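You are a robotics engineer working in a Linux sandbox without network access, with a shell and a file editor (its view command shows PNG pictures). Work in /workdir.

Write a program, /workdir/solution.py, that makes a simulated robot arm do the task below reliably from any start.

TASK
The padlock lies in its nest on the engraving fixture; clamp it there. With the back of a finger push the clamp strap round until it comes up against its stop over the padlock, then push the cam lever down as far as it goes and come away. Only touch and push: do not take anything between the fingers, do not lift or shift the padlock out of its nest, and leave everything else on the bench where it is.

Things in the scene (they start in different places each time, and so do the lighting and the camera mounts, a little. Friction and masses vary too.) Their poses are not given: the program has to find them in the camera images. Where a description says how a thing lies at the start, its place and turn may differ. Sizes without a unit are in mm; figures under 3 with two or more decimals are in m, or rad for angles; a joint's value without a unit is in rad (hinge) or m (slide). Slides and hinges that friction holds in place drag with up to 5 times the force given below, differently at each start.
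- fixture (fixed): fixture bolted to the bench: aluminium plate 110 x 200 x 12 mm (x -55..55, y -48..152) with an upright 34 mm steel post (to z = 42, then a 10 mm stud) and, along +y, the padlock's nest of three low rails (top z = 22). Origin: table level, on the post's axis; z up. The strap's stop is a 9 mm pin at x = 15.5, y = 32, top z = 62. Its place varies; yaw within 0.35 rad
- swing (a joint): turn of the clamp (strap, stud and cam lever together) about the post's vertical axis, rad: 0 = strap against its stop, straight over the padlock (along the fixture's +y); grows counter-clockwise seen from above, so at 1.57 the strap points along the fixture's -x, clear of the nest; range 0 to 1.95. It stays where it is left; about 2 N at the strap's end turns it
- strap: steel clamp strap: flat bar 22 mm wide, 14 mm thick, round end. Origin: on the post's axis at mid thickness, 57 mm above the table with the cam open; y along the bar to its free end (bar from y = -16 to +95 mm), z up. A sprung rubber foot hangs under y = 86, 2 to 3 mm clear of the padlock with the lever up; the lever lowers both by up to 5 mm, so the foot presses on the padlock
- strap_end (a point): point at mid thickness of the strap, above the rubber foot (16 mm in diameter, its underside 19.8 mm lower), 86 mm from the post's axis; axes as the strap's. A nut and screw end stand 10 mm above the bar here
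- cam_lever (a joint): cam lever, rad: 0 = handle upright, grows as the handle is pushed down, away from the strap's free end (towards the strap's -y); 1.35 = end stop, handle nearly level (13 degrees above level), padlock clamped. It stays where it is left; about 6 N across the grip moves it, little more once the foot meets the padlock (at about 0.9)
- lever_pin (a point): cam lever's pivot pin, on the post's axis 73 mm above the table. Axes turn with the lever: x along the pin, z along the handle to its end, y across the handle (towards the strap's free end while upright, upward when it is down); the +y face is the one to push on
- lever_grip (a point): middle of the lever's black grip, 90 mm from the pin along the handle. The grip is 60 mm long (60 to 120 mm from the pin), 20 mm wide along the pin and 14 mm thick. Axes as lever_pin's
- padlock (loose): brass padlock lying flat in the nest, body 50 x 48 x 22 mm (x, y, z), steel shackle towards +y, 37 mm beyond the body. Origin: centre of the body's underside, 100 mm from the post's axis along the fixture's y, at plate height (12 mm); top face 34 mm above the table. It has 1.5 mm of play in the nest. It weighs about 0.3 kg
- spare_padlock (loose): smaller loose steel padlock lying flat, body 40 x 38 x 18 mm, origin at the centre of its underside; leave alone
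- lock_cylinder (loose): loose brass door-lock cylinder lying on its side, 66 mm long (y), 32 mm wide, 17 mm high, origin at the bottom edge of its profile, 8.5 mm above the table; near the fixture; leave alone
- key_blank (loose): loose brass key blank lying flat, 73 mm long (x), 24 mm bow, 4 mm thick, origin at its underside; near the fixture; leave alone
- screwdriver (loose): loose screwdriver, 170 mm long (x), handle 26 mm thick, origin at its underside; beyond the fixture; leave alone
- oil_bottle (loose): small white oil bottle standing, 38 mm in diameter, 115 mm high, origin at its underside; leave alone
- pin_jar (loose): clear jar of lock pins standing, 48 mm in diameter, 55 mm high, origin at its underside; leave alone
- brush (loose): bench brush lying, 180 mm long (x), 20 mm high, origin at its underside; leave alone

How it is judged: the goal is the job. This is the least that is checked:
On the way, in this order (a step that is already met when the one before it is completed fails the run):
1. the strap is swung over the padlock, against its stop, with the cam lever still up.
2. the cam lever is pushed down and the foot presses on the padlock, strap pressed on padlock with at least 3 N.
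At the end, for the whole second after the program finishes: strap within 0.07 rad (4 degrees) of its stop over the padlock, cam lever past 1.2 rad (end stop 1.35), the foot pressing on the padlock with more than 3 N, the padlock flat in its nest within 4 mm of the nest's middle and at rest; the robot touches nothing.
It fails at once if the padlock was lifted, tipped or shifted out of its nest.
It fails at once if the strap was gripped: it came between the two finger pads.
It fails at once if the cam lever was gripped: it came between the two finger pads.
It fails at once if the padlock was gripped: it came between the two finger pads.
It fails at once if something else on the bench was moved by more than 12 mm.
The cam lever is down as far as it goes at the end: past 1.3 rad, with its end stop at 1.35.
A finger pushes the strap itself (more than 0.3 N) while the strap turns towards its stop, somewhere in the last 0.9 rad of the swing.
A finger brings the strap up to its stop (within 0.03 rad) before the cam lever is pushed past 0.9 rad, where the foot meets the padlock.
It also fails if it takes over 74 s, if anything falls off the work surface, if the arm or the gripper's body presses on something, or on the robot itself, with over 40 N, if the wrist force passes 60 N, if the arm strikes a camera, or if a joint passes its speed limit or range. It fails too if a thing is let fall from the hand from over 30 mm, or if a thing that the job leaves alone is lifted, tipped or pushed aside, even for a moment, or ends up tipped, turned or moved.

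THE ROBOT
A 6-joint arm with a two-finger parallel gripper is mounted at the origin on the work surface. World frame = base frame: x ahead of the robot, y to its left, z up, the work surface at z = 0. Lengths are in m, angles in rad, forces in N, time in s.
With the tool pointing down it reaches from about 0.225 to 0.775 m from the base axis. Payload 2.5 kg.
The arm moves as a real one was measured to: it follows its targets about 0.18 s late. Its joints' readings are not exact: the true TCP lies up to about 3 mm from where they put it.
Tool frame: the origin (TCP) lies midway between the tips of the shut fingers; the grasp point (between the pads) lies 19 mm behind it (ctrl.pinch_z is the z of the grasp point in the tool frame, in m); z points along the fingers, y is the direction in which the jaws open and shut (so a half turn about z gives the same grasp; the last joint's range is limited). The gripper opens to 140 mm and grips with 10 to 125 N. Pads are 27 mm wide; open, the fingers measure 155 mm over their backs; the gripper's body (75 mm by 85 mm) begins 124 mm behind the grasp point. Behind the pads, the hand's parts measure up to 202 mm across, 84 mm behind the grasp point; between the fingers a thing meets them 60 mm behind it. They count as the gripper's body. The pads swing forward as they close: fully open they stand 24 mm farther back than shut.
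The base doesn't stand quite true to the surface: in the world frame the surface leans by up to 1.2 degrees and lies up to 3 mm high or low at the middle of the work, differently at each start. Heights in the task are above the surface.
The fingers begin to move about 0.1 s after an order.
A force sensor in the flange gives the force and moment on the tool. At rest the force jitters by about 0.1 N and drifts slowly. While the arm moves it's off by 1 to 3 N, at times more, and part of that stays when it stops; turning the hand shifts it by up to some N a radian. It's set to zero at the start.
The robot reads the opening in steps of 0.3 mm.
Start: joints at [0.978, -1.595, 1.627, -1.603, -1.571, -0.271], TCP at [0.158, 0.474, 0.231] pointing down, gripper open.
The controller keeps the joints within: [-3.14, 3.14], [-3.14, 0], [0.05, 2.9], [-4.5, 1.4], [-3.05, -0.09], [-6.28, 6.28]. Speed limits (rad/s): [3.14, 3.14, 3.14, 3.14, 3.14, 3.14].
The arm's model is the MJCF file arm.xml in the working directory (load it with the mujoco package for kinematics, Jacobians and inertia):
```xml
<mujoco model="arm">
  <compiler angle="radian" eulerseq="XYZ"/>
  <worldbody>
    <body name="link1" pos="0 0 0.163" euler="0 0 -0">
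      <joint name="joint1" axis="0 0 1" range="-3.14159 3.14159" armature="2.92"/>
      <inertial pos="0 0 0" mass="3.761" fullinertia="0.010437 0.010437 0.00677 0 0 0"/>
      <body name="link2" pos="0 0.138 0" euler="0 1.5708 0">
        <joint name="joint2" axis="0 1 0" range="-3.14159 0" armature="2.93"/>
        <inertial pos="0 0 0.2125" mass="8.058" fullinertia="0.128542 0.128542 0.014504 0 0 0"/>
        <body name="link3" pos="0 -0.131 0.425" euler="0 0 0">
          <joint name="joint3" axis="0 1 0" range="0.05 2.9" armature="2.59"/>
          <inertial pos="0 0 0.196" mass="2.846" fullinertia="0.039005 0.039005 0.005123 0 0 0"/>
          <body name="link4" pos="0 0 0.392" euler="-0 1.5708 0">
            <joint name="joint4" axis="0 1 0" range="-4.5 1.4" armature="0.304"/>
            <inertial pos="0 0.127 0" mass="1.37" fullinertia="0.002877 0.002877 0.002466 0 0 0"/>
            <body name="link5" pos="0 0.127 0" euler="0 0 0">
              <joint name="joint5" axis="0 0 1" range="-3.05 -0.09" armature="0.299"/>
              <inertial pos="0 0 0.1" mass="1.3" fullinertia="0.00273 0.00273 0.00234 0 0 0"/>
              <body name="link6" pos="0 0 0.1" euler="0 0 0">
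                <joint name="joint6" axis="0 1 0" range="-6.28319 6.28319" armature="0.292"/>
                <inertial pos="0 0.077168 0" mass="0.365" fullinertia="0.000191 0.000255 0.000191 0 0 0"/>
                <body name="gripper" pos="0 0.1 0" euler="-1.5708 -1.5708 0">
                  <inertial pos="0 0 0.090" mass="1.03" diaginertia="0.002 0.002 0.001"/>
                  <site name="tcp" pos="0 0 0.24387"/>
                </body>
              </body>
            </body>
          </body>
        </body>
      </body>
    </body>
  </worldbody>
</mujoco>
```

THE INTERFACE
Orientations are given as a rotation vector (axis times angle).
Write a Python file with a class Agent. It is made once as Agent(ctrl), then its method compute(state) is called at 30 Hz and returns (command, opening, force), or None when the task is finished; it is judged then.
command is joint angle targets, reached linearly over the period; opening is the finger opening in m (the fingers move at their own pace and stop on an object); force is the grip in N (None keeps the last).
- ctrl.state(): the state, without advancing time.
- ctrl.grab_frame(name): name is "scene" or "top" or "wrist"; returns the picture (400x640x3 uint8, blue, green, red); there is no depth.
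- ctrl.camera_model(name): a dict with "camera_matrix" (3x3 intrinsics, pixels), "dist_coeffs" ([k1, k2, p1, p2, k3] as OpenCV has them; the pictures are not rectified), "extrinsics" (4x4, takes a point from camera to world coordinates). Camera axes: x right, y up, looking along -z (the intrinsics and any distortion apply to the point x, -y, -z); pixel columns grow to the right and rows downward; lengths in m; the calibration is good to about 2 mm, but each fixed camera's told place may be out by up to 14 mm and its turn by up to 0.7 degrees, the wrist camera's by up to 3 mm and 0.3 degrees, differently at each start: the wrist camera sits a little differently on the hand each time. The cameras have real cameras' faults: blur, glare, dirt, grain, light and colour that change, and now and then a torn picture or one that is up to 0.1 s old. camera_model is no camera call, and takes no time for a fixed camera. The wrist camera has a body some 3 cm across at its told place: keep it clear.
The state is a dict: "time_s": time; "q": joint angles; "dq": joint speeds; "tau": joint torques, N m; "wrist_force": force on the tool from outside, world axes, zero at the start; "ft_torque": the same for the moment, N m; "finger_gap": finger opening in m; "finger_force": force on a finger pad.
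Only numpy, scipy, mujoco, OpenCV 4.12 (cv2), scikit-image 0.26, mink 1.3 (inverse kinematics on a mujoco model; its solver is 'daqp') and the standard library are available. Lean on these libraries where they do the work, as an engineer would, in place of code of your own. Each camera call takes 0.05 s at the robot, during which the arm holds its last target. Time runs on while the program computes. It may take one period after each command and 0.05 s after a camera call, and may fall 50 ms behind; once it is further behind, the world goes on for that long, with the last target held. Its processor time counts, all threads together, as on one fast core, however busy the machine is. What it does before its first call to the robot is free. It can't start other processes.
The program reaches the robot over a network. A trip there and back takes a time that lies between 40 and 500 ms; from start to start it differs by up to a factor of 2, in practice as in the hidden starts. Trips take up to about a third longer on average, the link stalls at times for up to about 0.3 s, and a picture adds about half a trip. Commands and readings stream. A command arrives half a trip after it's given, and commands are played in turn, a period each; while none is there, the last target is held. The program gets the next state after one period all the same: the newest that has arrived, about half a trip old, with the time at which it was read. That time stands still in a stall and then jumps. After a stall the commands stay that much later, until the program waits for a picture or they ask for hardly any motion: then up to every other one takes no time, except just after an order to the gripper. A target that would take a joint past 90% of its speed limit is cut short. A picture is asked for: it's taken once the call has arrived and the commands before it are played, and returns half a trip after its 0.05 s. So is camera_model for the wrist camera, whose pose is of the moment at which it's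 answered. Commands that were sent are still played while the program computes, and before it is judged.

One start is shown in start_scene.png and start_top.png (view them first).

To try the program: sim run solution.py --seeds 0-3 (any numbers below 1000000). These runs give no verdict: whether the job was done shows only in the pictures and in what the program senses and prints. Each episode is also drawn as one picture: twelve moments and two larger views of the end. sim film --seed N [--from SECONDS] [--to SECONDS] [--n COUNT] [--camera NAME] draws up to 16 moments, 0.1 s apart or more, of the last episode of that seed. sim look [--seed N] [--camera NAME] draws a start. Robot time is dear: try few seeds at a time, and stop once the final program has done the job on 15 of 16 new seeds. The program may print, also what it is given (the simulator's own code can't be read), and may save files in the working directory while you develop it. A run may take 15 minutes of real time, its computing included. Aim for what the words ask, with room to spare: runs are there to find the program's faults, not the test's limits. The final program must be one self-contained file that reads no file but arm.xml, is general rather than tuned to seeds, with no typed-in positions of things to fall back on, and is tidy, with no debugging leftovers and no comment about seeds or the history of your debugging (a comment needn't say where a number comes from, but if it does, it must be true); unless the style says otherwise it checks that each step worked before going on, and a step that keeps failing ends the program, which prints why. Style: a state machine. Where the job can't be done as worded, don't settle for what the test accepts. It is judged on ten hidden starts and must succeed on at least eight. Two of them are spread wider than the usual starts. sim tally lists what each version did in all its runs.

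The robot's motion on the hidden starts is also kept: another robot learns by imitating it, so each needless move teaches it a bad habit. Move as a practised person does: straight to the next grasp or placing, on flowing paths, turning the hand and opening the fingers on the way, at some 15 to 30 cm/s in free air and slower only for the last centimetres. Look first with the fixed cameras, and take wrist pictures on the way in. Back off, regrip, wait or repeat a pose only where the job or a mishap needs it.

View /workdir/start_scene.png

View /workdir/start_top.png

```bash
cd /workdir; ls -la; sim --help; sim run --help; sim look --help; sim film --help; nproc; python -V
```

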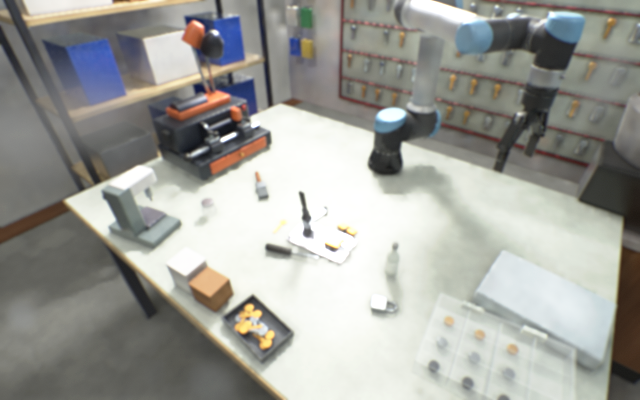

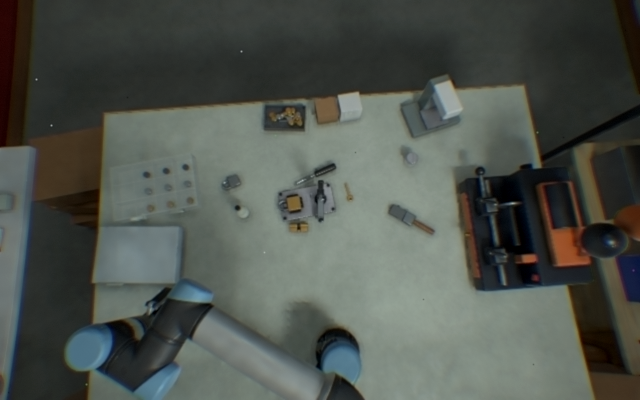

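```text
total 572
drwxr-xr-x  3 agent agent   4096 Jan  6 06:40 .
drwxr-xr-x 23 root  root    4096 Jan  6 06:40 ..
-rw-r--r--  1 agent agent   1910 Jan  1  1970 arm.xml
drwxr-xr-x  2 agent agent   4096 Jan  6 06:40 pics
-rw-r--r--  1 agent agent 302429 Jan  1  1970 start_scene.png
-rw-r--r--  1 agent agent 263943 Jan  1  1970 start_top.png
usage: sim [-h] {run,look,film,tally} ...

positional arguments:
  {run,look,film,tally}

options:
  -h, --help            show this help message and exit
usage: sim run [-h] [--seeds SEEDS] [--film] program

positional arguments:
  program

options:
  -h, --help     show this help message and exit
  --seeds SEEDS
  --film
usage: sim look [-h] [--seed SEED] [--camera CAMERA]

options:
  -h, --help       show this help message and exit
  --seed SEED
  --camera CAMERA
usage: sim film [-h] [--seed SEED] [--from START] [--to STOP] [--n N]
                [--camera CAMERA]

options:
  -h, --help       show this help message and exit
  --seed SEED
  --from START
  --to STOP
  --n N
  --camera CAMERA
4
Python 3.13.15
```

```bash
cd /workdir; for s in 0 1; do sim look --seed $s; done; sim look --seed 0 --camera wrist; ls pics; sim tally; python -c "import matplotlib" ; pip list 2>/dev/null
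```

```text
picture: /workdir/pics/look_1.png
picture: /workdir/pics/look_2.png
picture: /workdir/pics/look_3.png
look_1.png
look_2.png
look_3.png
no runs yet
Traceback (most recent call last):
  File "<string>", line 1, in <module>
    import matplotlib
ModuleNotFoundError: No module named 'matplotlib'
```

View /workdir/pics/look_1.png

View /workdir/pics/look_2.png

View /workdir/pics/look_3.png

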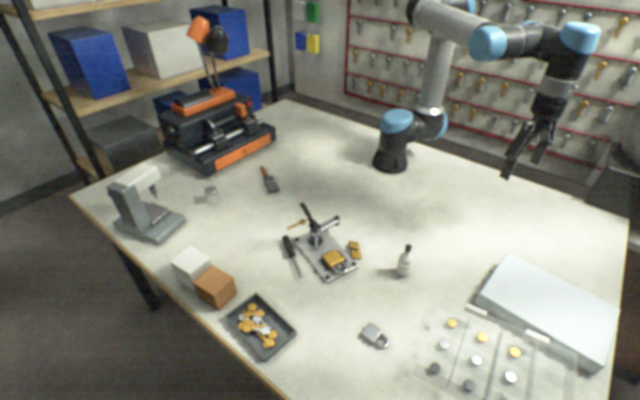

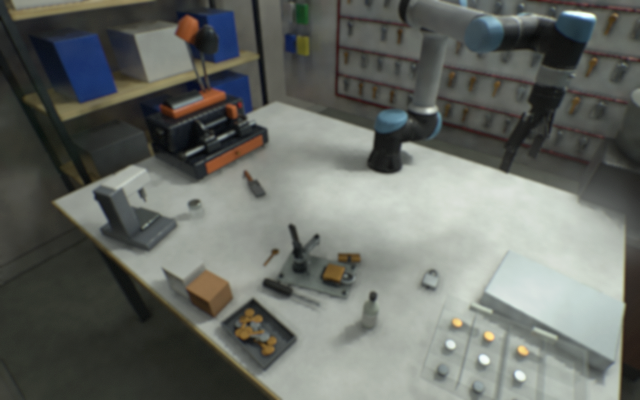

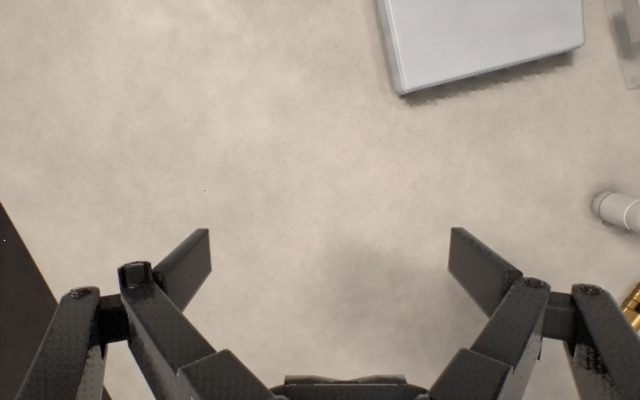

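```bash
cd /workdir; mkdir -p data dev; cat > dev/grab.py <<'E'
import numpy as np, pickle, time, os
class Agent:
    def __init__(s, ctrl): s.c=ctrl
    def compute(s, st):
        d={'state':st}
        for n in ('top','scene','wrist'):
            d[n]=(s.c.grab_frame(n), s.c.camera_model(n)); print(n, s.c.state()['time_s'])
        k=len([f for f in os.listdir('data') if f.startswith('g')])
        pickle.dump(d,open(f'data/g{time.time_ns()}.pkl','wb'))
        np.set_printoptions(precision=4,suppress=True)
        print(st)
        for n in ('top','scene','wrist'): print(n,d[n][1])
        return None
E
sim run dev/grab.py --seeds 0-1; ls data
```

```text
seed 0: ran (2.2 s)
  peaks (forces smoothed over 0.04 s; joint_speed as a share of its limit): {'wrist_N': 0.04, 'joint_speed': 0.0}
  printed:
    top 0.1917
    scene 0.4417
    wrist 0.8333
    {'time_s': 0.0, 'q': array([ 0.9777, -1.5945,  1.6272, -1.6035, -1.5708, -0.2713]), 'dq': array([ 0.0009, -0.0001, -0.0016, -0.0004, -0.0005, -0.0003]), 'tau': array([ -0.0045, -23.0353, -23.6839,  -2.6272,  -0.0123,   0.0033]), 'wrist_force': array([0., 0., 0.]), 'ft_torque': array([-0.0001, -0.0012,  0.0007]), 'finger_force': 0.0, 'finger_gap': 0.139992}
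    top {'camera_matrix': array([[355.1333,   0.    , 319.5   ],
           [  0.    , 355.1333, 199.5   ],
           [  0.    ,   0.    ,   1.    ]]), 'dist_coeffs': array([-0.05,  0.06,  0.  ,  0.  ,  0.  ]), 'extrinsics': array([[-0.0315,  0.9801, -0.1962,  0.2814],
           [-0.9994, -0.0336, -0.0074,  0.0105],
           [-0.0138,  0.1958,  0.9805,  1.2757],
           [ 0.    ,  0.    ,  0.    ,  1.    ]])}
    scene {'camera_matrix': array([[334.    ,   0.    , 323.2143],
           [  0.    , 334.    , 206.9286],
           [  0.    ,   0.    ,   1.    ]]), 'dist_coeffs': array([-0.0299,  0.    ,  0.    ,  0.    ,  0.    ]), 'extrinsics': array([[-0.617 , -0.4944,  0.6122,  1.1256],
           [ 0.7866, -0.4106,  0.4612,  0.515 ],
           [ 0.0233,  0.7661,  0.6423,  0.783 ],
           [ 0.    ,  0.    ,  0.    ,  1.    ]])}
    wrist {'camera_matrix': array([[360.6333,   0.    , 319.5   ],
           [  0.    , 364.6444, 199.5   ],
           [  0.    ,   0.    ,   1.    ]]), 'dist_coeffs': array([-0.0766,  0.06  ,  0.    ,  0.    ,  0.    ]), 'extrinsics': array([[ 0.9487,  0.3086,  0.0685,  0.1766],
           [-0.3161,  0.9265,  0.2041,  0.5445],
           [-0.0005, -0.2152,  0.9766,  0.4547],
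           [ 0.    ,  0.    ,  0.    ,  1.    ]])}
seed 1: ran (1.93 s)
  peaks (forces smoothed over 0.04 s; joint_speed as a share of its limit): {'wrist_N': 0.02, 'joint_speed': 0.0}
  printed:
    top 0.1417
    scene 0.325
    wrist 0.5917
    {'time_s': 0.0, 'q': array([ 0.9777, -1.5945,  1.6272, -1.6035, -1.5708, -0.2713]), 'dq': array([-0.    ,  0.0004, -0.0001, -0.0007,  0.002 ,  0.0008]), 'tau': array([ -0.4672, -22.218 , -23.7278,  -2.6628,  -0.0158,   0.0077]), 'wrist_force': array([0., 0., 0.]), 'ft_torque': array([0.014 , 0.0093, 0.0053]), 'finger_force': 0.0, 'finger_gap': 0.139992}
    top {'camera_matrix': array([[355.1333,   0.    , 319.5   ],
           [  0.    , 355.1333, 199.5   ],
           [  0.    ,   0.    ,   1.    ]]), 'dist_coeffs': array([-0.05,  0.06,  0.  ,  0.  ,  0.  ]), 'extrinsics': array([[-0.0403,  0.9812, -0.1887,  0.2749],
           [-0.9991, -0.042 , -0.0049,  0.0397],
           [-0.0128,  0.1883,  0.982 ,  1.2916],
           [ 0.    ,  0.    ,  0.    ,  1.    ]])}
    scene {'camera_matrix': array([[334.    ,   0.    , 323.2143],
           [  0.    , 334.    , 206.9286],
           [  0.    ,   0.    ,   1.    ]]), 'dist_coeffs': array([-0.0299,  0.    ,  0.    ,  0.    ,  0.    ]), 'extrinsics': array([[-0.5945, -0.4888,  0.6385,  1.1435],
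           [ 0.8039, -0.3789,  0.4584,  0.5054],
           [ 0.0179,  0.7858,  0.6182,  0.7179],
           [ 0.    ,  0.    ,  0.    ,  1.    ]])}
    wrist {'camera_matrix': array([[360.6333,   0.    , 319.5   ],
           [  0.    , 364.6444, 199.5   ],
           [  0.    ,   0.    ,   1.    ]]), 'dist_coeffs': array([-0.0766,  0.06  ,  0.    ,  0.    ,  0.    ]), 'extrinsics': array([[ 0.9487,  0.3086,  0.0685,  0.1766],
           [-0.3161,  0.9265,  0.2041,  0.5445],
           [-0.0005, -0.2152,  0.9766,  0.4547],
           [ 0.    ,  0.    ,  0.    ,  1.    ]])}
2 run
g1799217699872232903.pkl
g1799217700141096833.pkl
```

```bash
cd /workdir; cat > dev/t1.py <<'E'
import numpy as np, pickle, glob, cv2, mujoco
np.set_printoptions(precision=4,suppress=True)
m=mujoco.MjModel.from_xml_path('arm.xml'); d=mujoco.MjData(m)
rows=[]
for f in sorted(glob.glob('data/g*.pkl')):
    D=pickle.load(open(f,'rb'))
    d.qpos[:]=D['state']['q']; mujoco.mj_kinematics(m,d)
    T=np.eye(4); T[:3,:3]=d.site_xmat[0].reshape(3,3); T[:3,3]=d.site_xpos[0]
    print(T); print(np.linalg.inv(T)@D['wrist'][1]['extrinsics'])
    rows.append(np.hstack([cv2.resize(D['top'][0][140:270,230:390],None,fx=4,fy=4,interpolation=cv2.INTER_CUBIC),cv2.resize(D['scene'][0][190:320,240:400],None,fx=4,fy=4,interpolation=cv2.INTER_CUBIC)]))
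cv2.imwrite('pics/a.png',np.vstack(rows))
E
python dev/t1.py
```

View /workdir/pics/a.png

```text
[[ 0.3163  0.9487  0.      0.1581]
 [ 0.9487 -0.3163 -0.      0.4743]
 [-0.      0.     -1.      0.2312]
 [ 0.      0.      0.      1.    ]]
[[ 0.0002  0.9766  0.2152  0.0724]
 [ 1.     -0.0003  0.0004 -0.0047]
 [ 0.0005  0.2152 -0.9766 -0.2235]
 [ 0.      0.      0.      1.    ]]
[[ 0.3162  0.9487 -0.      0.1581]
 [ 0.9487 -0.3162 -0.      0.4743]
 [-0.     -0.     -1.      0.2312]
 [ 0.      0.      0.      1.    ]]
[[ 0.0002  0.9766  0.2152  0.0724]
 [ 1.     -0.0003  0.0004 -0.0047]
 [ 0.0005  0.2152 -0.9766 -0.2235]
 [ 0.      0.      0.      1.    ]]
```

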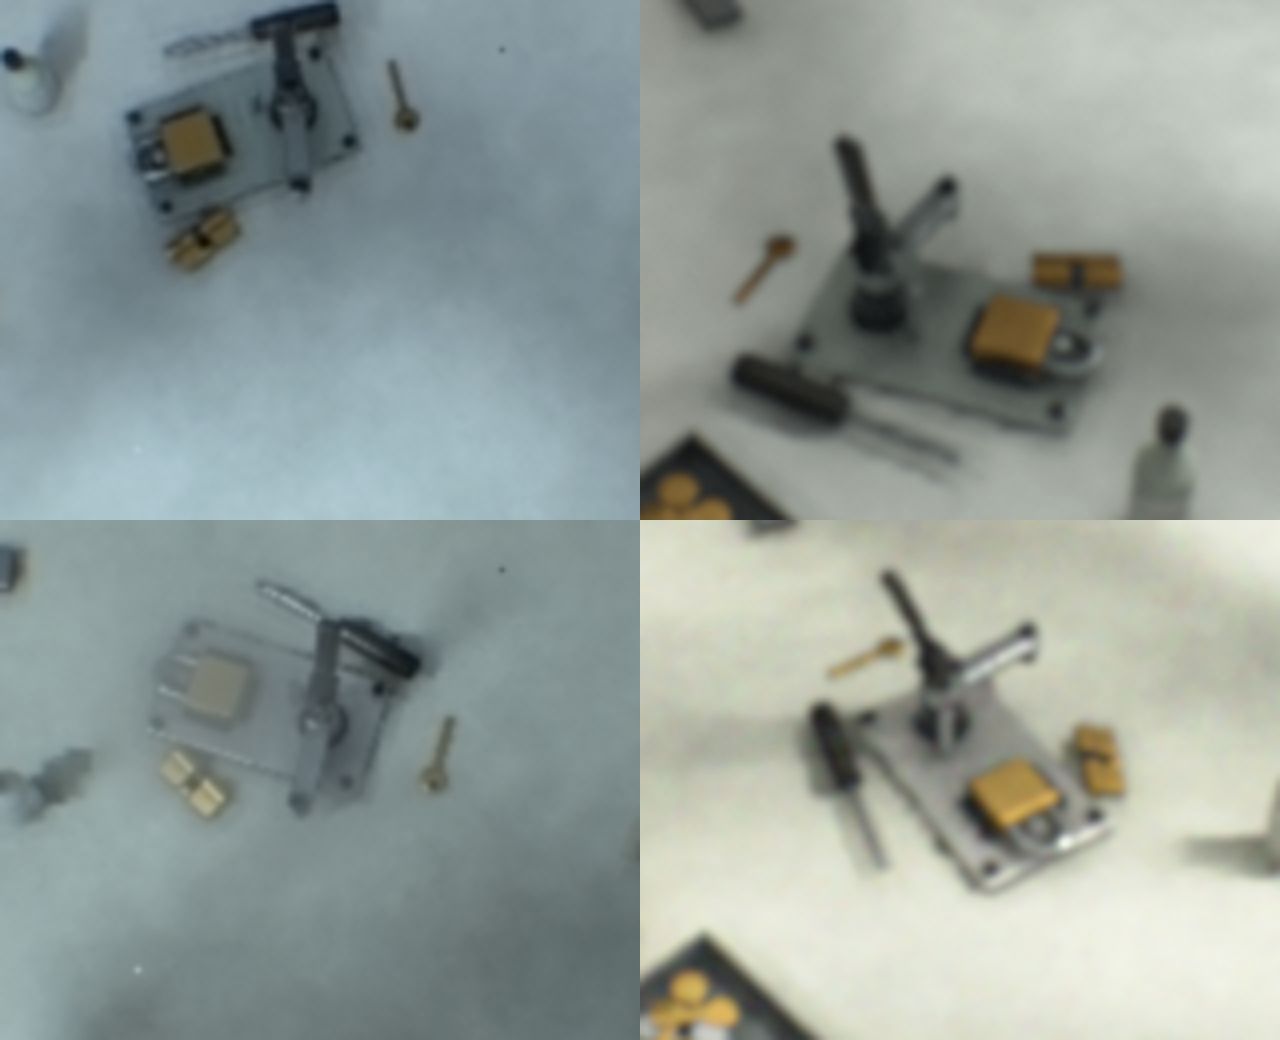

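```bash
cd /workdir; cat > dev/grab2.py <<'E'
import numpy as np, pickle, time, os, mujoco
from scipy.spatial.transform import Rotation as Ro
m=mujoco.MjModel.from_xml_path('arm.xml'); d=mujoco.MjData(m)
def ik(q,p,R):
    q=q.copy()
    for i in range(100):
        d.qpos[:]=q; mujoco.mj_kinematics(m,d); mujoco.mj_comPos(m,d)
        e=np.r_[p-d.site_xpos[0],Ro.from_matrix(R@d.site_xmat[0].reshape(3,3).T).as_rotvec()]
        J=np.zeros((6,6)); mujoco.mj_jacSite(m,d,J[:3],J[3:],0)
        q+=0.3*np.linalg.solve(J,e)
    return q
class Agent:
    def __init__(s, ctrl): s.c=ctrl; s.g=s.run()
    def compute(s, st): s.st=st; return next(s.g,None)
    def run(s):
        D={'state':s.st}
        for n in ('top','scene'):
            D[n]=(s.c.grab_frame(n), s.c.camera_model(n))
        q0=s.st['q'].copy(); q1=ik(q0,np.array([0.44,0,0.22]),np.diag([1.,-1,-1]))
        log=[]
        for i in range(1,76):
            u=i/75; u=u**3*(10-15*u+6*u*u)
            log.append((q0+(q1-q0)*u,s.st))
            yield q0+(q1-q0)*u,0.0,60
        for i in range(10): 
            log.append((q1,s.st)); yield q1,0.0,60
        t=s.c.state()['time_s']
        im=s.c.grab_frame('wrist'); t1=s.c.state()['time_s']; D['wrist']=(im,s.c.camera_model('wrist')); D['end']=s.c.state(); D['log']=log
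        print(t,t1,D['end']['time_s'],D['end']['finger_gap'],D['end']['q']-q1,D['end']['wrist_force'])
        k=f'data/h{time.time_ns()}.pkl';print(k)
        pickle.dump(D,open(k,'wb'))
E
sim run dev/grab2.py --seeds 2-9
cat > dev/t2.py <<'E'
import numpy as np, pickle, glob, cv2
ims=[pickle.load(open(f,'rb'))['wrist'][0] for f in sorted(glob.glob('data/h*.pkl'))]
cv2.imwrite('pics/a.png',np.vstack([np.hstack(ims[i:i+2]) for i in range(0,8,2)]))
E
python dev/t2.py
```

View /workdir/pics/a.png

```text
seed 2: ran (5.16 s)
  peaks (forces smoothed over 0.04 s; joint_speed as a share of its limit): {'wrist_N': 0.78, 'joint_speed': 0.3}
  printed:
    3.325 3.625 3.7833 0.0 [ 1.80134908e-05 -5.16070859e-07  4.44956228e-06  2.26210528e-05
      4.82807604e-06  1.43402877e-05] [-1.05549357 -0.66113892  0.21880816]
    data/h1799217826614107535.pkl
seed 3: ran (4.78 s)
  peaks (forces smoothed over 0.04 s; joint_speed as a share of its limit): {'wrist_N': 0.77, 'joint_speed': 0.3}
  printed:
    3.1417 3.3417 3.4333 0.0 [ 3.00134908e-05  2.34839291e-05  4.44956228e-06 -2.53789472e-05
     -7.17192396e-06  2.34028767e-06] [ 0.33988335 -1.26100309 -0.55119711]
    data/h1799217827058449981.pkl
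seed 4: ran (4.86 s)
  peaks (forces smoothed over 0.04 s; joint_speed as a share of its limit): {'wrist_N': 0.77, 'joint_speed': 0.3}
  printed:
    3.1917 3.4 3.5083 0.0 [ 3.00134908e-05  1.14839291e-05  4.44956228e-06 -1.37894716e-06
     -7.17192396e-06  2.34028767e-06] [0.64956741 3.82198428 0.29815045]
    data/h1799217827000983390.pkl
seed 5: ran (5.15 s)
  peaks (forces smoothed over 0.04 s; joint_speed as a share of its limit): {'wrist_N': 0.78, 'joint_speed': 0.3}
  printed:
    3.3083 3.5917 3.775 0.0 [-5.98650919e-06 -1.25160709e-05 -7.55043772e-06 -1.37894716e-06
     -7.17192396e-06  2.34028767e-06] [ 2.3616043  -0.79530435 -0.55975754]
    data/h1799217826285567246.pkl
seed 6: ran (5.24 s)
  peaks (forces smoothed over 0.04 s; joint_speed as a share of its limit): {'wrist_N': 1.09, 'joint_speed': 0.3}
  printed:
    3.3333 3.6667 3.8583 0.0 [ 4.20134908e-05 -1.25160709e-05  1.64495623e-05  1.06210528e-05
      4.82807604e-06 -9.65971233e-06] [ 1.77177888 -2.85059994 -0.25573207]
    data/h1799217843943718811.pkl
seed 7: ran (4.98 s)
  peaks (forces smoothed over 0.04 s; joint_speed as a share of its limit): {'wrist_N': 0.77, 'joint_speed': 0.3}
  printed:
    3.25 3.5 3.625 0.0 [ 3.00134908e-05 -1.25160709e-05  4.44956228e-06 -1.33789472e-05
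      4.82807604e-06  2.34028767e-06] [-0.04962528 -1.87912661  0.05350803]
    data/h1799217844321923310.pkl
seed 8: ran (4.87 s)
  peaks (forces smoothed over 0.04 s; joint_speed as a share of its limit): {'wrist_N': 2.12, 'joint_speed': 0.3}
  printed:
    3.1667 3.425 3.5167 0.0 [ 1.74013491e-04  3.54839291e-05 -3.15504377e-05 -1.37894716e-06
     -7.17192396e-06 -9.65971233e-06] [-1.49842959  4.83656049  0.01739346]
    data/h1799217845864019847.pkl
seed 9: ran (5.21 s)
  peaks (forces smoothed over 0.04 s; joint_speed as a share of its limit): {'wrist_N': 0.78, 'joint_speed': 0.3}
  printed:
    3.3417 3.6583 3.8333 0.0 [ 6.01349081e-06 -1.25160709e-05 -7.55043772e-06  1.06210528e-05
     -7.17192396e-06  1.43402877e-05] [-1.72938286 -1.61026566 -0.59664303]
    data/h1799217844489745992.pkl
seed 2 drawn, picture: /workdir/pics/film_10_2.png
seed 3 drawn, picture: /workdir/pics/film_10_3.png
seed 4 drawn, picture: /workdir/pics/film_10_4.png
seed 5 drawn, picture: /workdir/pics/film_10_5.png
seed 6 drawn, picture: /workdir/pics/film_10_6.png
seed 7 drawn, picture: /workdir/pics/film_10_7.png
seed 8 drawn, picture: /workdir/pics/film_10_8.png
seed 9 drawn, picture: /workdir/pics/film_10_9.png
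8 run
```

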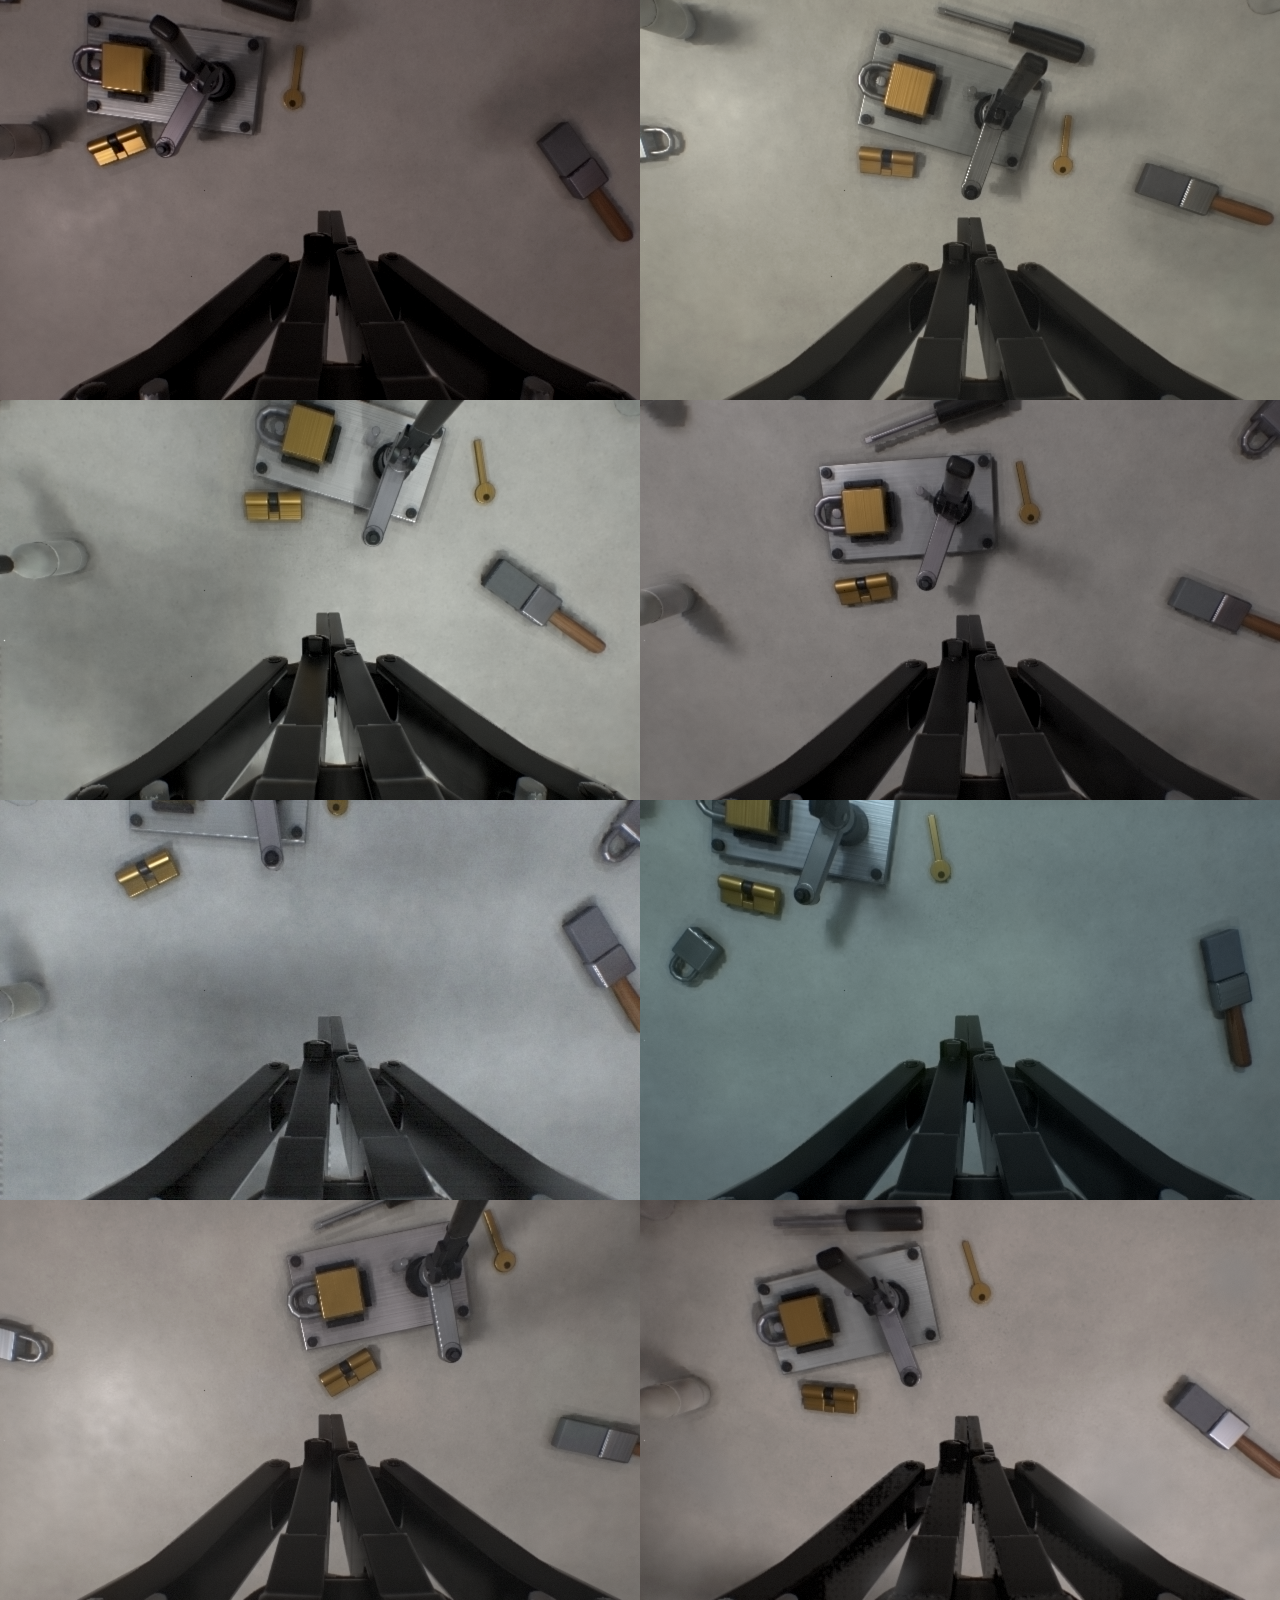

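```bash
cd /workdir; cat > dev/t2.py <<'E'
import numpy as np, pickle, glob, cv2
Ds=[pickle.load(open(f,'rb')) for f in sorted(glob.glob('data/h*.pkl'))]
z=lambda im,k:cv2.resize(im,None,fx=k,fy=k,interpolation=cv2.INTER_CUBIC)
cv2.imwrite('pics/a.png',np.vstack([np.hstack([z(Ds[1]['wrist'][0][20:260,200:440],3),z(Ds[3]['wrist'][0][20:260,160:400],3)]),np.hstack([z(Ds[6]['wrist'][0][0:240,270:510],3),z(Ds[7]['wrist'][0][20:260,110:350],3)])]))
t=[np.vstack([z(D['top'][0][130:260,230:390],2.5),z(D['scene'][0][185:315,235:395],2.5)]) for D in Ds]
cv2.imwrite('pics/b.png',np.vstack([np.hstack(t[:4]),np.hstack(t[4:])]))
E
python dev/t2.py
```

View /workdir/pics/a.png

View /workdir/pics/b.png

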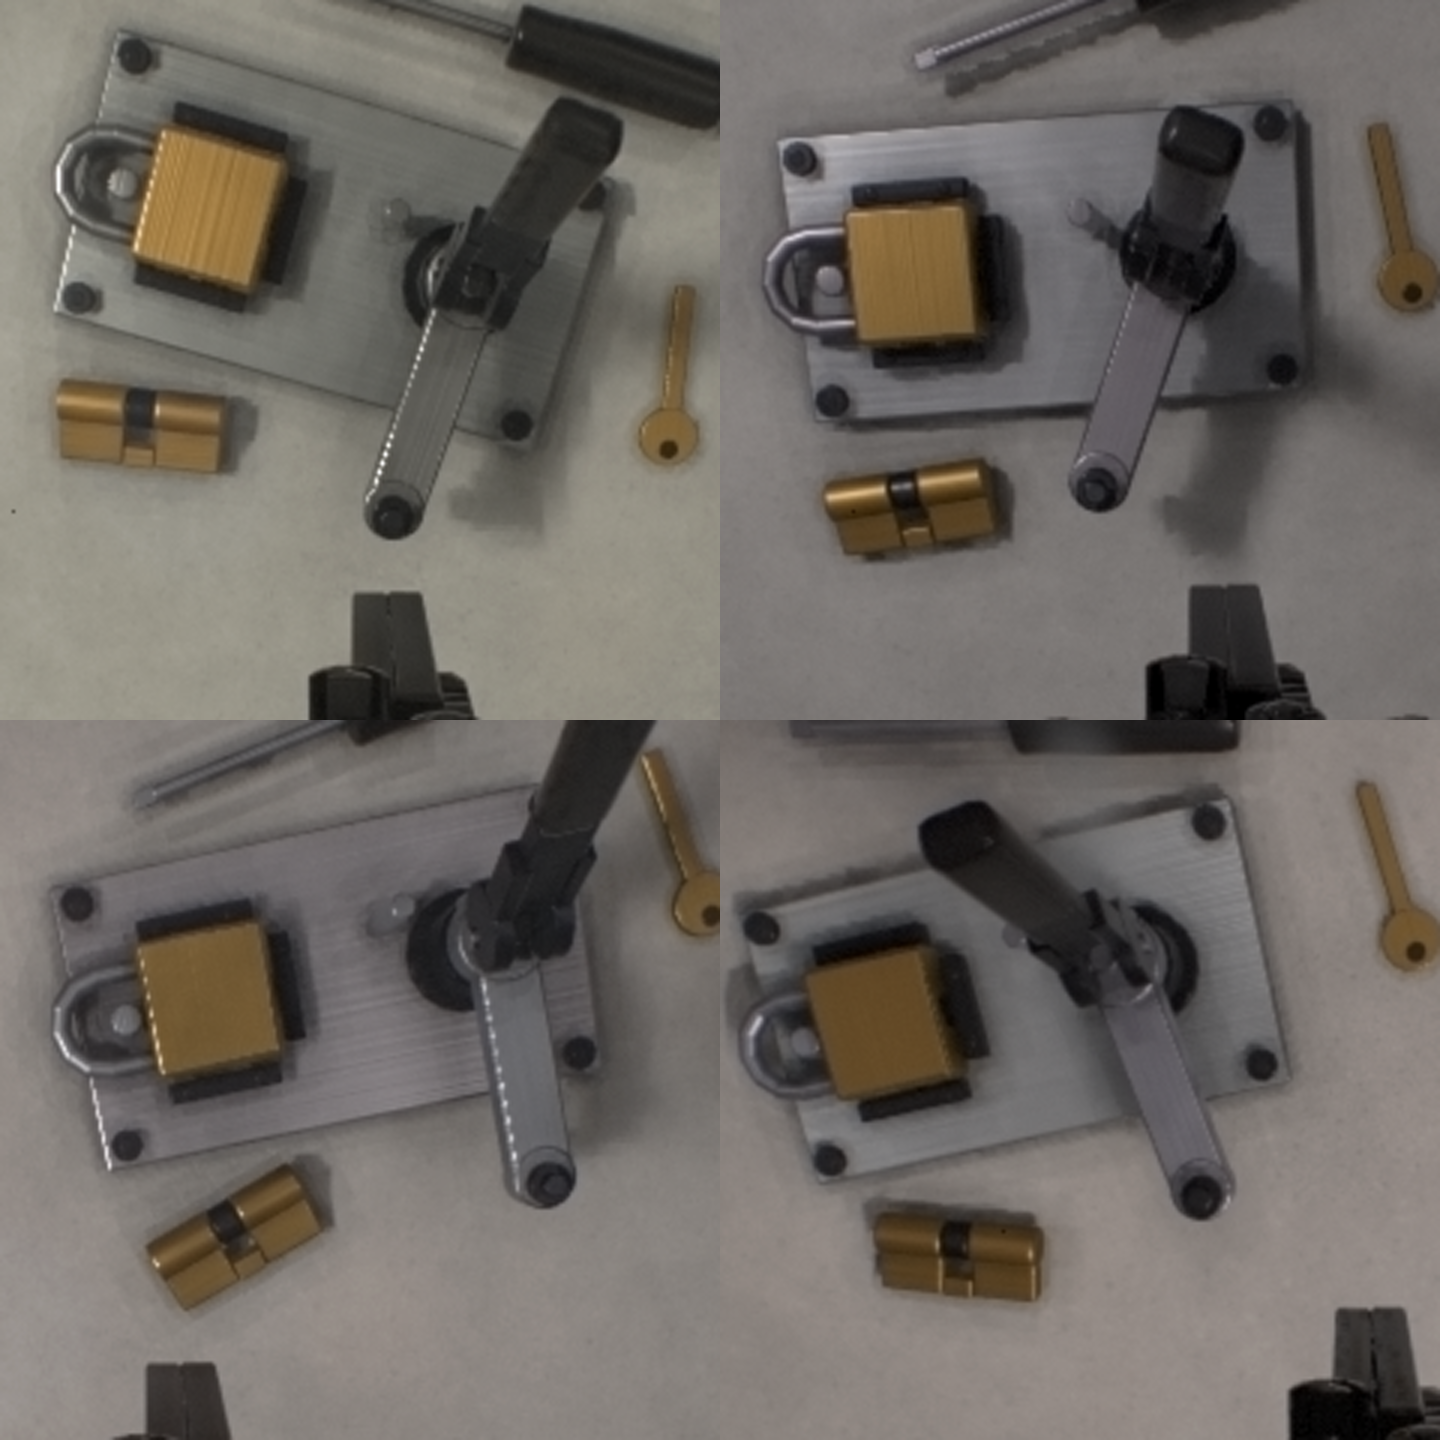

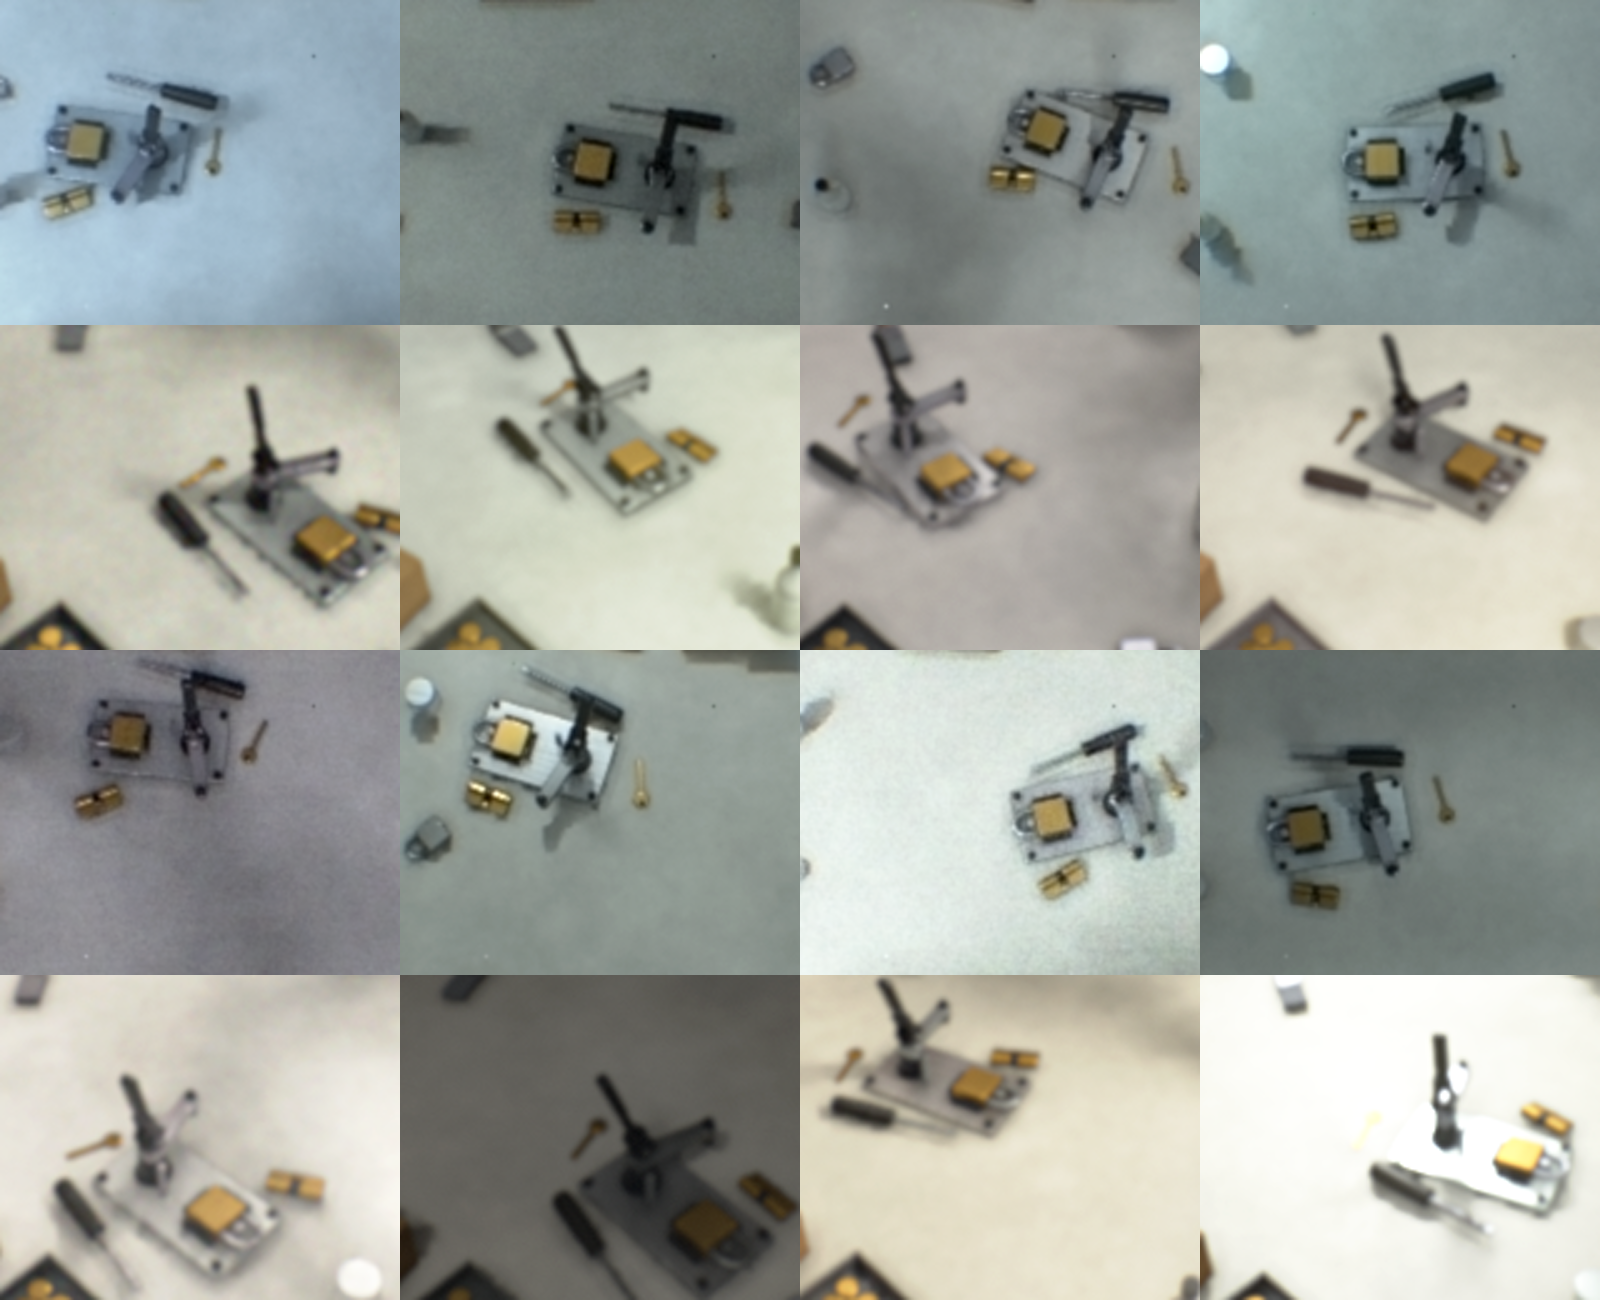

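```bash
cd /workdir; cat > dev/t3.py <<'E'
import numpy as np, pickle, glob
from scipy.optimize import least_squares
np.set_printoptions(precision=3,suppress=True,linewidth=200)
for f in sorted(glob.glob('data/h*.pkl')):
    D=pickle.load(open(f,'rb')); L=D['log']
    c=np.array([l[0][0] for l in L]); q=np.array([l[1]['q'][0] for l in L]); t=np.array([l[1]['time_s'] for l in L])
    k=np.arange(len(c))/30
    r=least_squares(lambda p:np.interp(k-p[0],k,c)-q,[0.3])
    F=np.array([l[1]['wrist_force'] for l in L])
    print('delay',r.x,'rms',r.fun.std(),'dt',np.unique(np.round(np.diff(t),3)), 'gap0 at',np.argmax(np.array([l[1]['finger_gap'] for l in L])<1e-4)/30)
print(F[::4])
E
python dev/t3.py
```

```bash
cd /workdir; cat > dev/vis.py <<'E'
import itertools
from dataclasses import dataclass, replace

import cv2
import numpy as np
from scipy import ndimage
from scipy.optimize import least_squares
from scipy.spatial.transform import Rotation

# ---------------------------------------------------------------- the fixture

PIN_HEIGHT = 0.073


def rot(axis, angle):
    return Rotation.from_euler(axis, angle).as_matrix()


def box(x, y, z):
    """Corners, in m, of a box whose extents are given in mm."""
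    return np.array(list(itertools.product(x, y, z))) * 1e-3


def drum(x, y, radius, z):
    """Rim points, in m, of an upright cylinder given in mm."""
    turn = np.linspace(0, 2 * np.pi, 12, endpoint=False)
    return np.array([(x + radius * np.cos(a), y + radius * np.sin(a), h)
                     for h in z for a in turn]) * 1e-3


@dataclass
class Part:
    """A convex piece of the fixture; `look` says how it differs from its surroundings."""
    name: str
    link: str
    look: str
    points: np.ndarray


# From the bottom up, the order in which they hide each other.
PARTS = [
    Part("plate", "base", "metal", box((-55, 55), (-48, 152), (12,))),
    *[Part("screw", "base", "black", drum(x, y, 6.5, (12, 17)))
      for x in (-45, 45) for y in (-38, 142)],
    Part("rail", "base", "black", box((-34.5, -26.5), (78, 122), (12, 22))),
    Part("rail", "base", "black", box((26.5, 34.5), (78, 122), (12, 22))),
    Part("rail", "base", "black", box((-20, 20), (66.5, 74.5), (12, 22))),
    Part("padlock", "base", "brass", box((-25, 25), (76, 124), (22, 34))),
    Part("flange", "base", "black", drum(0, 0, 23, (12, 16))),
    Part("post", "base", "mixed", drum(0, 0, 17, (16, 50))),
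    Part("strap", "strap", "metal", np.vstack([box((-11, 11), (-16,), (50, 64)), drum(0, 84, 11, (50, 64))])),
    Part("nut", "strap", "black", drum(0, 86, 7.5, (64, 71))),
    Part("cam", "lever", "mixed", box((-14, 14), (-10, 10), (-9, 30))),
    Part("shank", "lever", "mixed", box((-9, 9), (-5, 5), (30, 60))),
    Part("grip", "lever", "black", box((-10, 10), (-7, 7), (60, 120))),
]
DARKNESS = {"black": 1.0, "mixed": 0.8, "metal": 0.15, "brass": 0.0}


@dataclass
class Clamp:
    """Pose of the fixture in the world, and the angles of its two joints."""
    x: float
    y: float
    yaw: float
    swing: float = np.pi / 2
    lever: float = 0.1
    z: float = 0.0
    roll: float = 0.0
    pitch: float = 0.0

    def frames(self):
        """Rotation and origin of each link."""
        base = Rotation.from_euler("zyx", (self.yaw, self.pitch, self.roll)).as_matrix()
        origin = np.array([self.x, self.y, self.z])
        strap = base @ rot("z", self.swing)
        return {"base": (base, origin), "strap": (strap, origin),
                "lever": (strap @ rot("x", self.lever), origin + PIN_HEIGHT * base[:, 2])}


# --------------------------------------------------------------------- vision

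class View:
    """A picture resampled onto a level plane, as a map of darkness and of yellowness."""

    HEIGHT = 0.02

    def __init__(self, picture, camera, centre, half_size, step):
        self.step = step
        self.eye = camera["extrinsics"][:3, 3]
        self.corner = np.asarray(centre) - half_size
        ticks = np.arange(0, 2 * half_size, step)
        x, y = np.meshgrid(self.corner[0] + ticks, self.corner[1] + ticks)
        # Map pixel -> ray in OpenCV's camera axes; the lens model does the rest.
        to_ray = np.diag([1, -1, -1]) @ camera["extrinsics"][:3, :3].T @ np.column_stack(
            [(step, 0, 0), (0, step, 0), np.append(self.corner, self.HEIGHT) - self.eye])
        u, v = cv2.initUndistortRectifyMap(camera["camera_matrix"], camera["dist_coeffs"],
                                           np.linalg.inv(to_ray), np.eye(3), x.shape, cv2.CV_32FC1)
        self.seen = (u > 2) & (u < picture.shape[1] - 3) & (v > 2) & (v < picture.shape[0] - 3)
        colour = cv2.remap(picture.astype(np.float32), u, v, cv2.INTER_LINEAR, borderMode=cv2.BORDER_REPLICATE)
        bench = np.median(colour[::4, ::4][self.seen[::4, ::4]], axis=0)
        blue, green, red = cv2.split(np.log(colour / (bench + 1) + 0.15).astype(np.float32))
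        self.dark = -(blue + green + red) / 3
        self.yellow = 0.7 * red + 0.3 * green - blue
        self.features = self.band_pass(self.dark, self.yellow)

    def band_pass(self, *maps):
        wide = 2 * round(0.02 / self.step) + 1
        return [cv2.GaussianBlur(m - cv2.blur(m, (wide, wide)), (0, 0), 0.002 / self.step) for m in maps]

    def project(self, points):
        """Map pixels at which world points appear."""
        ray = points - self.eye
        flat = self.eye[:2] + ray[:, :2] * (self.HEIGHT - self.eye[2]) / ray[:, 2:]
        return (flat - self.corner) / self.step

    def outlines(self, clamp):
        """For each part, the indices of the points on its silhouette and their pixels."""
        frames = clamp.frames()
        for part in PARTS:
            turn, origin = frames[part.link]
            pixels = self.project(part.points @ turn.T + origin)
            hull = cv2.convexHull(pixels.astype(np.float32), returnPoints=False).ravel()
            yield part, hull, pixels[hull]

    def match(self, clamp, reach):
        """Likeness to a drawing of the clamp, for every shift of up to `reach` in y and x."""
        outlines = list(self.outlines(clamp))
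        pixels = np.vstack([o[2] for o in outlines])
        low = np.floor(pixels.min(0) - 0.01 / self.step).astype(int)
        size = np.ceil(pixels.max(0) + 0.01 / self.step).astype(int) - low
        drawing = np.zeros((size[1], size[0], 3), np.uint8)
        for part, _, outline in outlines:
            shade = (int(255 * DARKNESS[part.look]), 255 * (part.look == "brass"), 0)
            fill(drawing, outline - low, shade, cv2.LINE_AA)
        templates = self.band_pass(*cv2.split(drawing.astype(np.float32))[:2])
        n = round(reach / self.step)
        window = tuple(int(s) for s in size + 2 * n)
        middle = tuple(low + (size - 1) / 2)
        dark, yellow = (cv2.matchTemplate(cv2.getRectSubPix(feature, window, middle), template, cv2.TM_CCOEFF_NORMED)
                        for feature, template in zip(self.features, templates))
        return 0.65 * dark + 0.35 * yellow

    def search(self, clamp, reach, **choices):
        """The best score, and its clamp, among shifts and the given values of other fields."""
        best = (-np.inf, clamp)
        for values in itertools.product(*choices.values()):
            trial = replace(clamp, **dict(zip(choices, values)))
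            score, shift = peak(self.match(trial, reach), self.step)
            if score > best[0]:
                best = (score, replace(trial, x=trial.x + shift[0], y=trial.y + shift[1]))
        return best


def fill(canvas, outline, value, line=cv2.LINE_8):
    cv2.fillConvexPoly(canvas, np.round(outline * 16).astype(np.int32), value, line, 4)


def peak(scores, step):
    """The highest score of a square map, and its offset (x, y) from the middle."""
    _, score, _, where = cv2.minMaxLoc(scores)
    return score, (np.array(where) - len(scores) // 2) * step


WORK_CENTRE, WORK_REACH = (0.525, 0.0), 0.28
SWINGS = np.arange(0.0, 2.0, 0.13)


def find_clamp(shots):
    """Search the arm's work area in the fixed cameras' pictures. Returns (score, clamp)."""
    views = [View(*shot, WORK_CENTRE, WORK_REACH + 0.2, 0.004) for shot in shots]
    best = (-np.inf, None)
    for yaw in np.linspace(-0.6, 0.6, 9):
        # The cameras are each a little out, so their peaks need only lie near each other.
        scores = sum(cv2.dilate(v.match(Clamp(*WORK_CENTRE, yaw), WORK_REACH), np.ones((9, 9))) for v in views)
        score, shift = peak(scores, views[0].step)
        if score > best[0]:
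            best = (score, Clamp(*(WORK_CENTRE + shift), yaw))
    found = []
    for view in views:
        _, clamp = view.search(best[1], 0.045, yaw=best[1].yaw + np.linspace(-0.15, 0.15, 7))
        found.append(view.search(clamp, 0.008, swing=SWINGS))
    print([ (round(s,2),np.round([c.x,c.y,c.yaw,c.swing],3)) for s,c in found])
    weights = [max(score, 0.01) ** 2 for score, _ in found]
    mean = np.average([(c.x, c.y, c.yaw, c.swing) for _, c in found], axis=0, weights=weights)
    return max(score for score, _ in found), Clamp(*mean)
E
cat > dev/t4.py <<'E'
import sys; sys.path.insert(0,'dev')
from vis import *
import pickle,glob,time
cv2.setNumThreads(1)
for f in sorted(glob.glob('data/[gh]*.pkl')):
    D=pickle.load(open(f,'rb')); t=time.process_time()
    s,c=find_clamp([D['top'],D['scene']]); t=time.process_time()-t
    if 'log' in D:
        v=View(*D['wrist'],(c.x,c.y),0.22,0.002)
        s,w=v.search(c,0.04,yaw=c.yaw+np.linspace(-.15,.15,7)); s,w=v.search(w,0.004,swing=np.arange(0,2,.05)); print('   wrist',round(s,2),np.round([w.x,w.y,w.yaw,w.swing],3),t)
E
python dev/t4.py
```

```text
delay [0.365] rms 0.004745310807493668 dt [0.017 0.025 0.033 0.042 0.05  0.5  ] gap0 at 0.8666666666666667
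delay [0.377] rms 0.004897080389120022 dt [0.017 0.025 0.033 0.042 0.05  0.525] gap0 at 0.9
delay [0.316] rms 0.0040709111705736385 dt [0.025 0.033 0.042 0.392] gap0 at 0.8333333333333334
delay [0.3] rms 0.004228483446473892 dt [0.025 0.033 0.042 0.35 ] gap0 at 0.8
delay [0.572] rms 0.00824519105081564 dt [0.    0.017 0.025 0.033 0.042 0.05  0.25  0.525] gap0 at 0.9
delay [0.344] rms 0.004574372840828719 dt [0.017 0.025 0.033 0.042 0.05  0.45 ] gap0 at 0.8333333333333334
delay [0.396] rms 0.004787081514713415 dt [0.017 0.025 0.033 0.042 0.058 0.55 ] gap0 at 0.9
delay [0.332] rms 0.03710560076401809 dt [0.    0.025 0.033 0.042 0.242 0.375] gap0 at 0.8
[[ 0.     0.     0.   ]
 [-0.182  0.082  0.018]
 [-0.093  0.155 -0.615]
 [-0.098  0.525 -0.402]
 [-0.404  1.28  -1.037]
 [-0.58   0.103 -0.532]
 [-0.181  3.092  0.046]
 [ 0.131  1.917 -0.307]
 [-2.414  0.83  -0.818]
 [-1.425  3.335  0.114]
 [-1.046  3.36   1.524]
 [-0.324  4.013  1.206]
 [ 0.519  3.832  1.542]
 [-0.964  2.846 -0.813]
 [-0.783  2.977  0.408]
 [-0.783  2.977  0.408]
 [-1.045  2.935 -0.101]
 [-1.583  5.075 -0.557]
 [-3.751  4.528 -1.618]
 [-1.38   3.758 -0.483]
 [-1.951  3.808  0.045]
 [-1.758  5.173  0.252]]
```

```text
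[(0.54, array([0.645, 0.104, 0.3  , 1.43 ])), (0.46, array([0.673, 0.088, 0.35 , 0.52 ]))]
[(0.34, array([ 0.569,  0.052, -0.35 ,  1.69 ])), (0.33, array([ 0.541,  0.044, -0.3  ,  1.56 ]))]
[(0.55, array([ 0.553,  0.124, -0.15 ,  1.17 ])), (0.47, array([ 0.557,  0.116, -0.1  ,  1.04 ]))]
   wrist 0.56 [ 0.557  0.123 -0.129  0.75 ] 0.7160816460000001
[(0.56, array([ 0.533, -0.028, -0.3  ,  1.56 ])), (0.28, array([ 0.529, -0.016, -0.25 ,  1.43 ]))]
   wrist 0.63 [ 0.518 -0.034 -0.29   1.55 ] 0.7889736779999996
[(0.5, array([ 0.561, -0.076, -0.3  ,  1.56 ])), (0.42, array([ 0.565, -0.088, -0.25 ,  1.17 ]))]
   wrist 0.52 [ 0.579 -0.077 -0.229  1.5  ] 0.777313822
[(0.62, array([0.529, 0.004, 0.05 , 1.17 ])), (0.45, array([0.537, 0.016, 0.05 , 1.04 ]))]
   wrist 0.67 [0.528 0.012 0.05  0.65 ] 0.6540430480000001
[(0.57, array([ 0.653,  0.064, -0.1  ,  1.82 ])), (0.41, array([0.669, 0.064, 0.   , 0.78 ]))]
   wrist 0.21 [ 0.658  0.064 -0.066  1.75 ] 0.6469716899999991
[(0.36, array([ 0.617,  0.128, -0.2  ,  1.04 ])), (0.36, array([ 0.601,  0.136, -0.2  ,  1.3  ]))]
   wrist 0.36 [ 0.615  0.132 -0.2    0.8  ] 0.7057843160000008
[(0.61, array([ 0.573, -0.108,  0.2  ,  1.56 ])), (0.39, array([ 0.565, -0.1  ,  0.25 ,  0.52 ]))]
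   wrist 0.59 [ 0.563 -0.116  0.214  1.6  ] 0.7098828259999994
[(0.62, array([0.537, 0.08 , 0.2  , 1.69 ])), (0.38, array([0.541, 0.084, 0.2  , 0.52 ]))]
   wrist 0.69 [0.536 0.087 0.25  1.65 ] 0.6885500409999992
```

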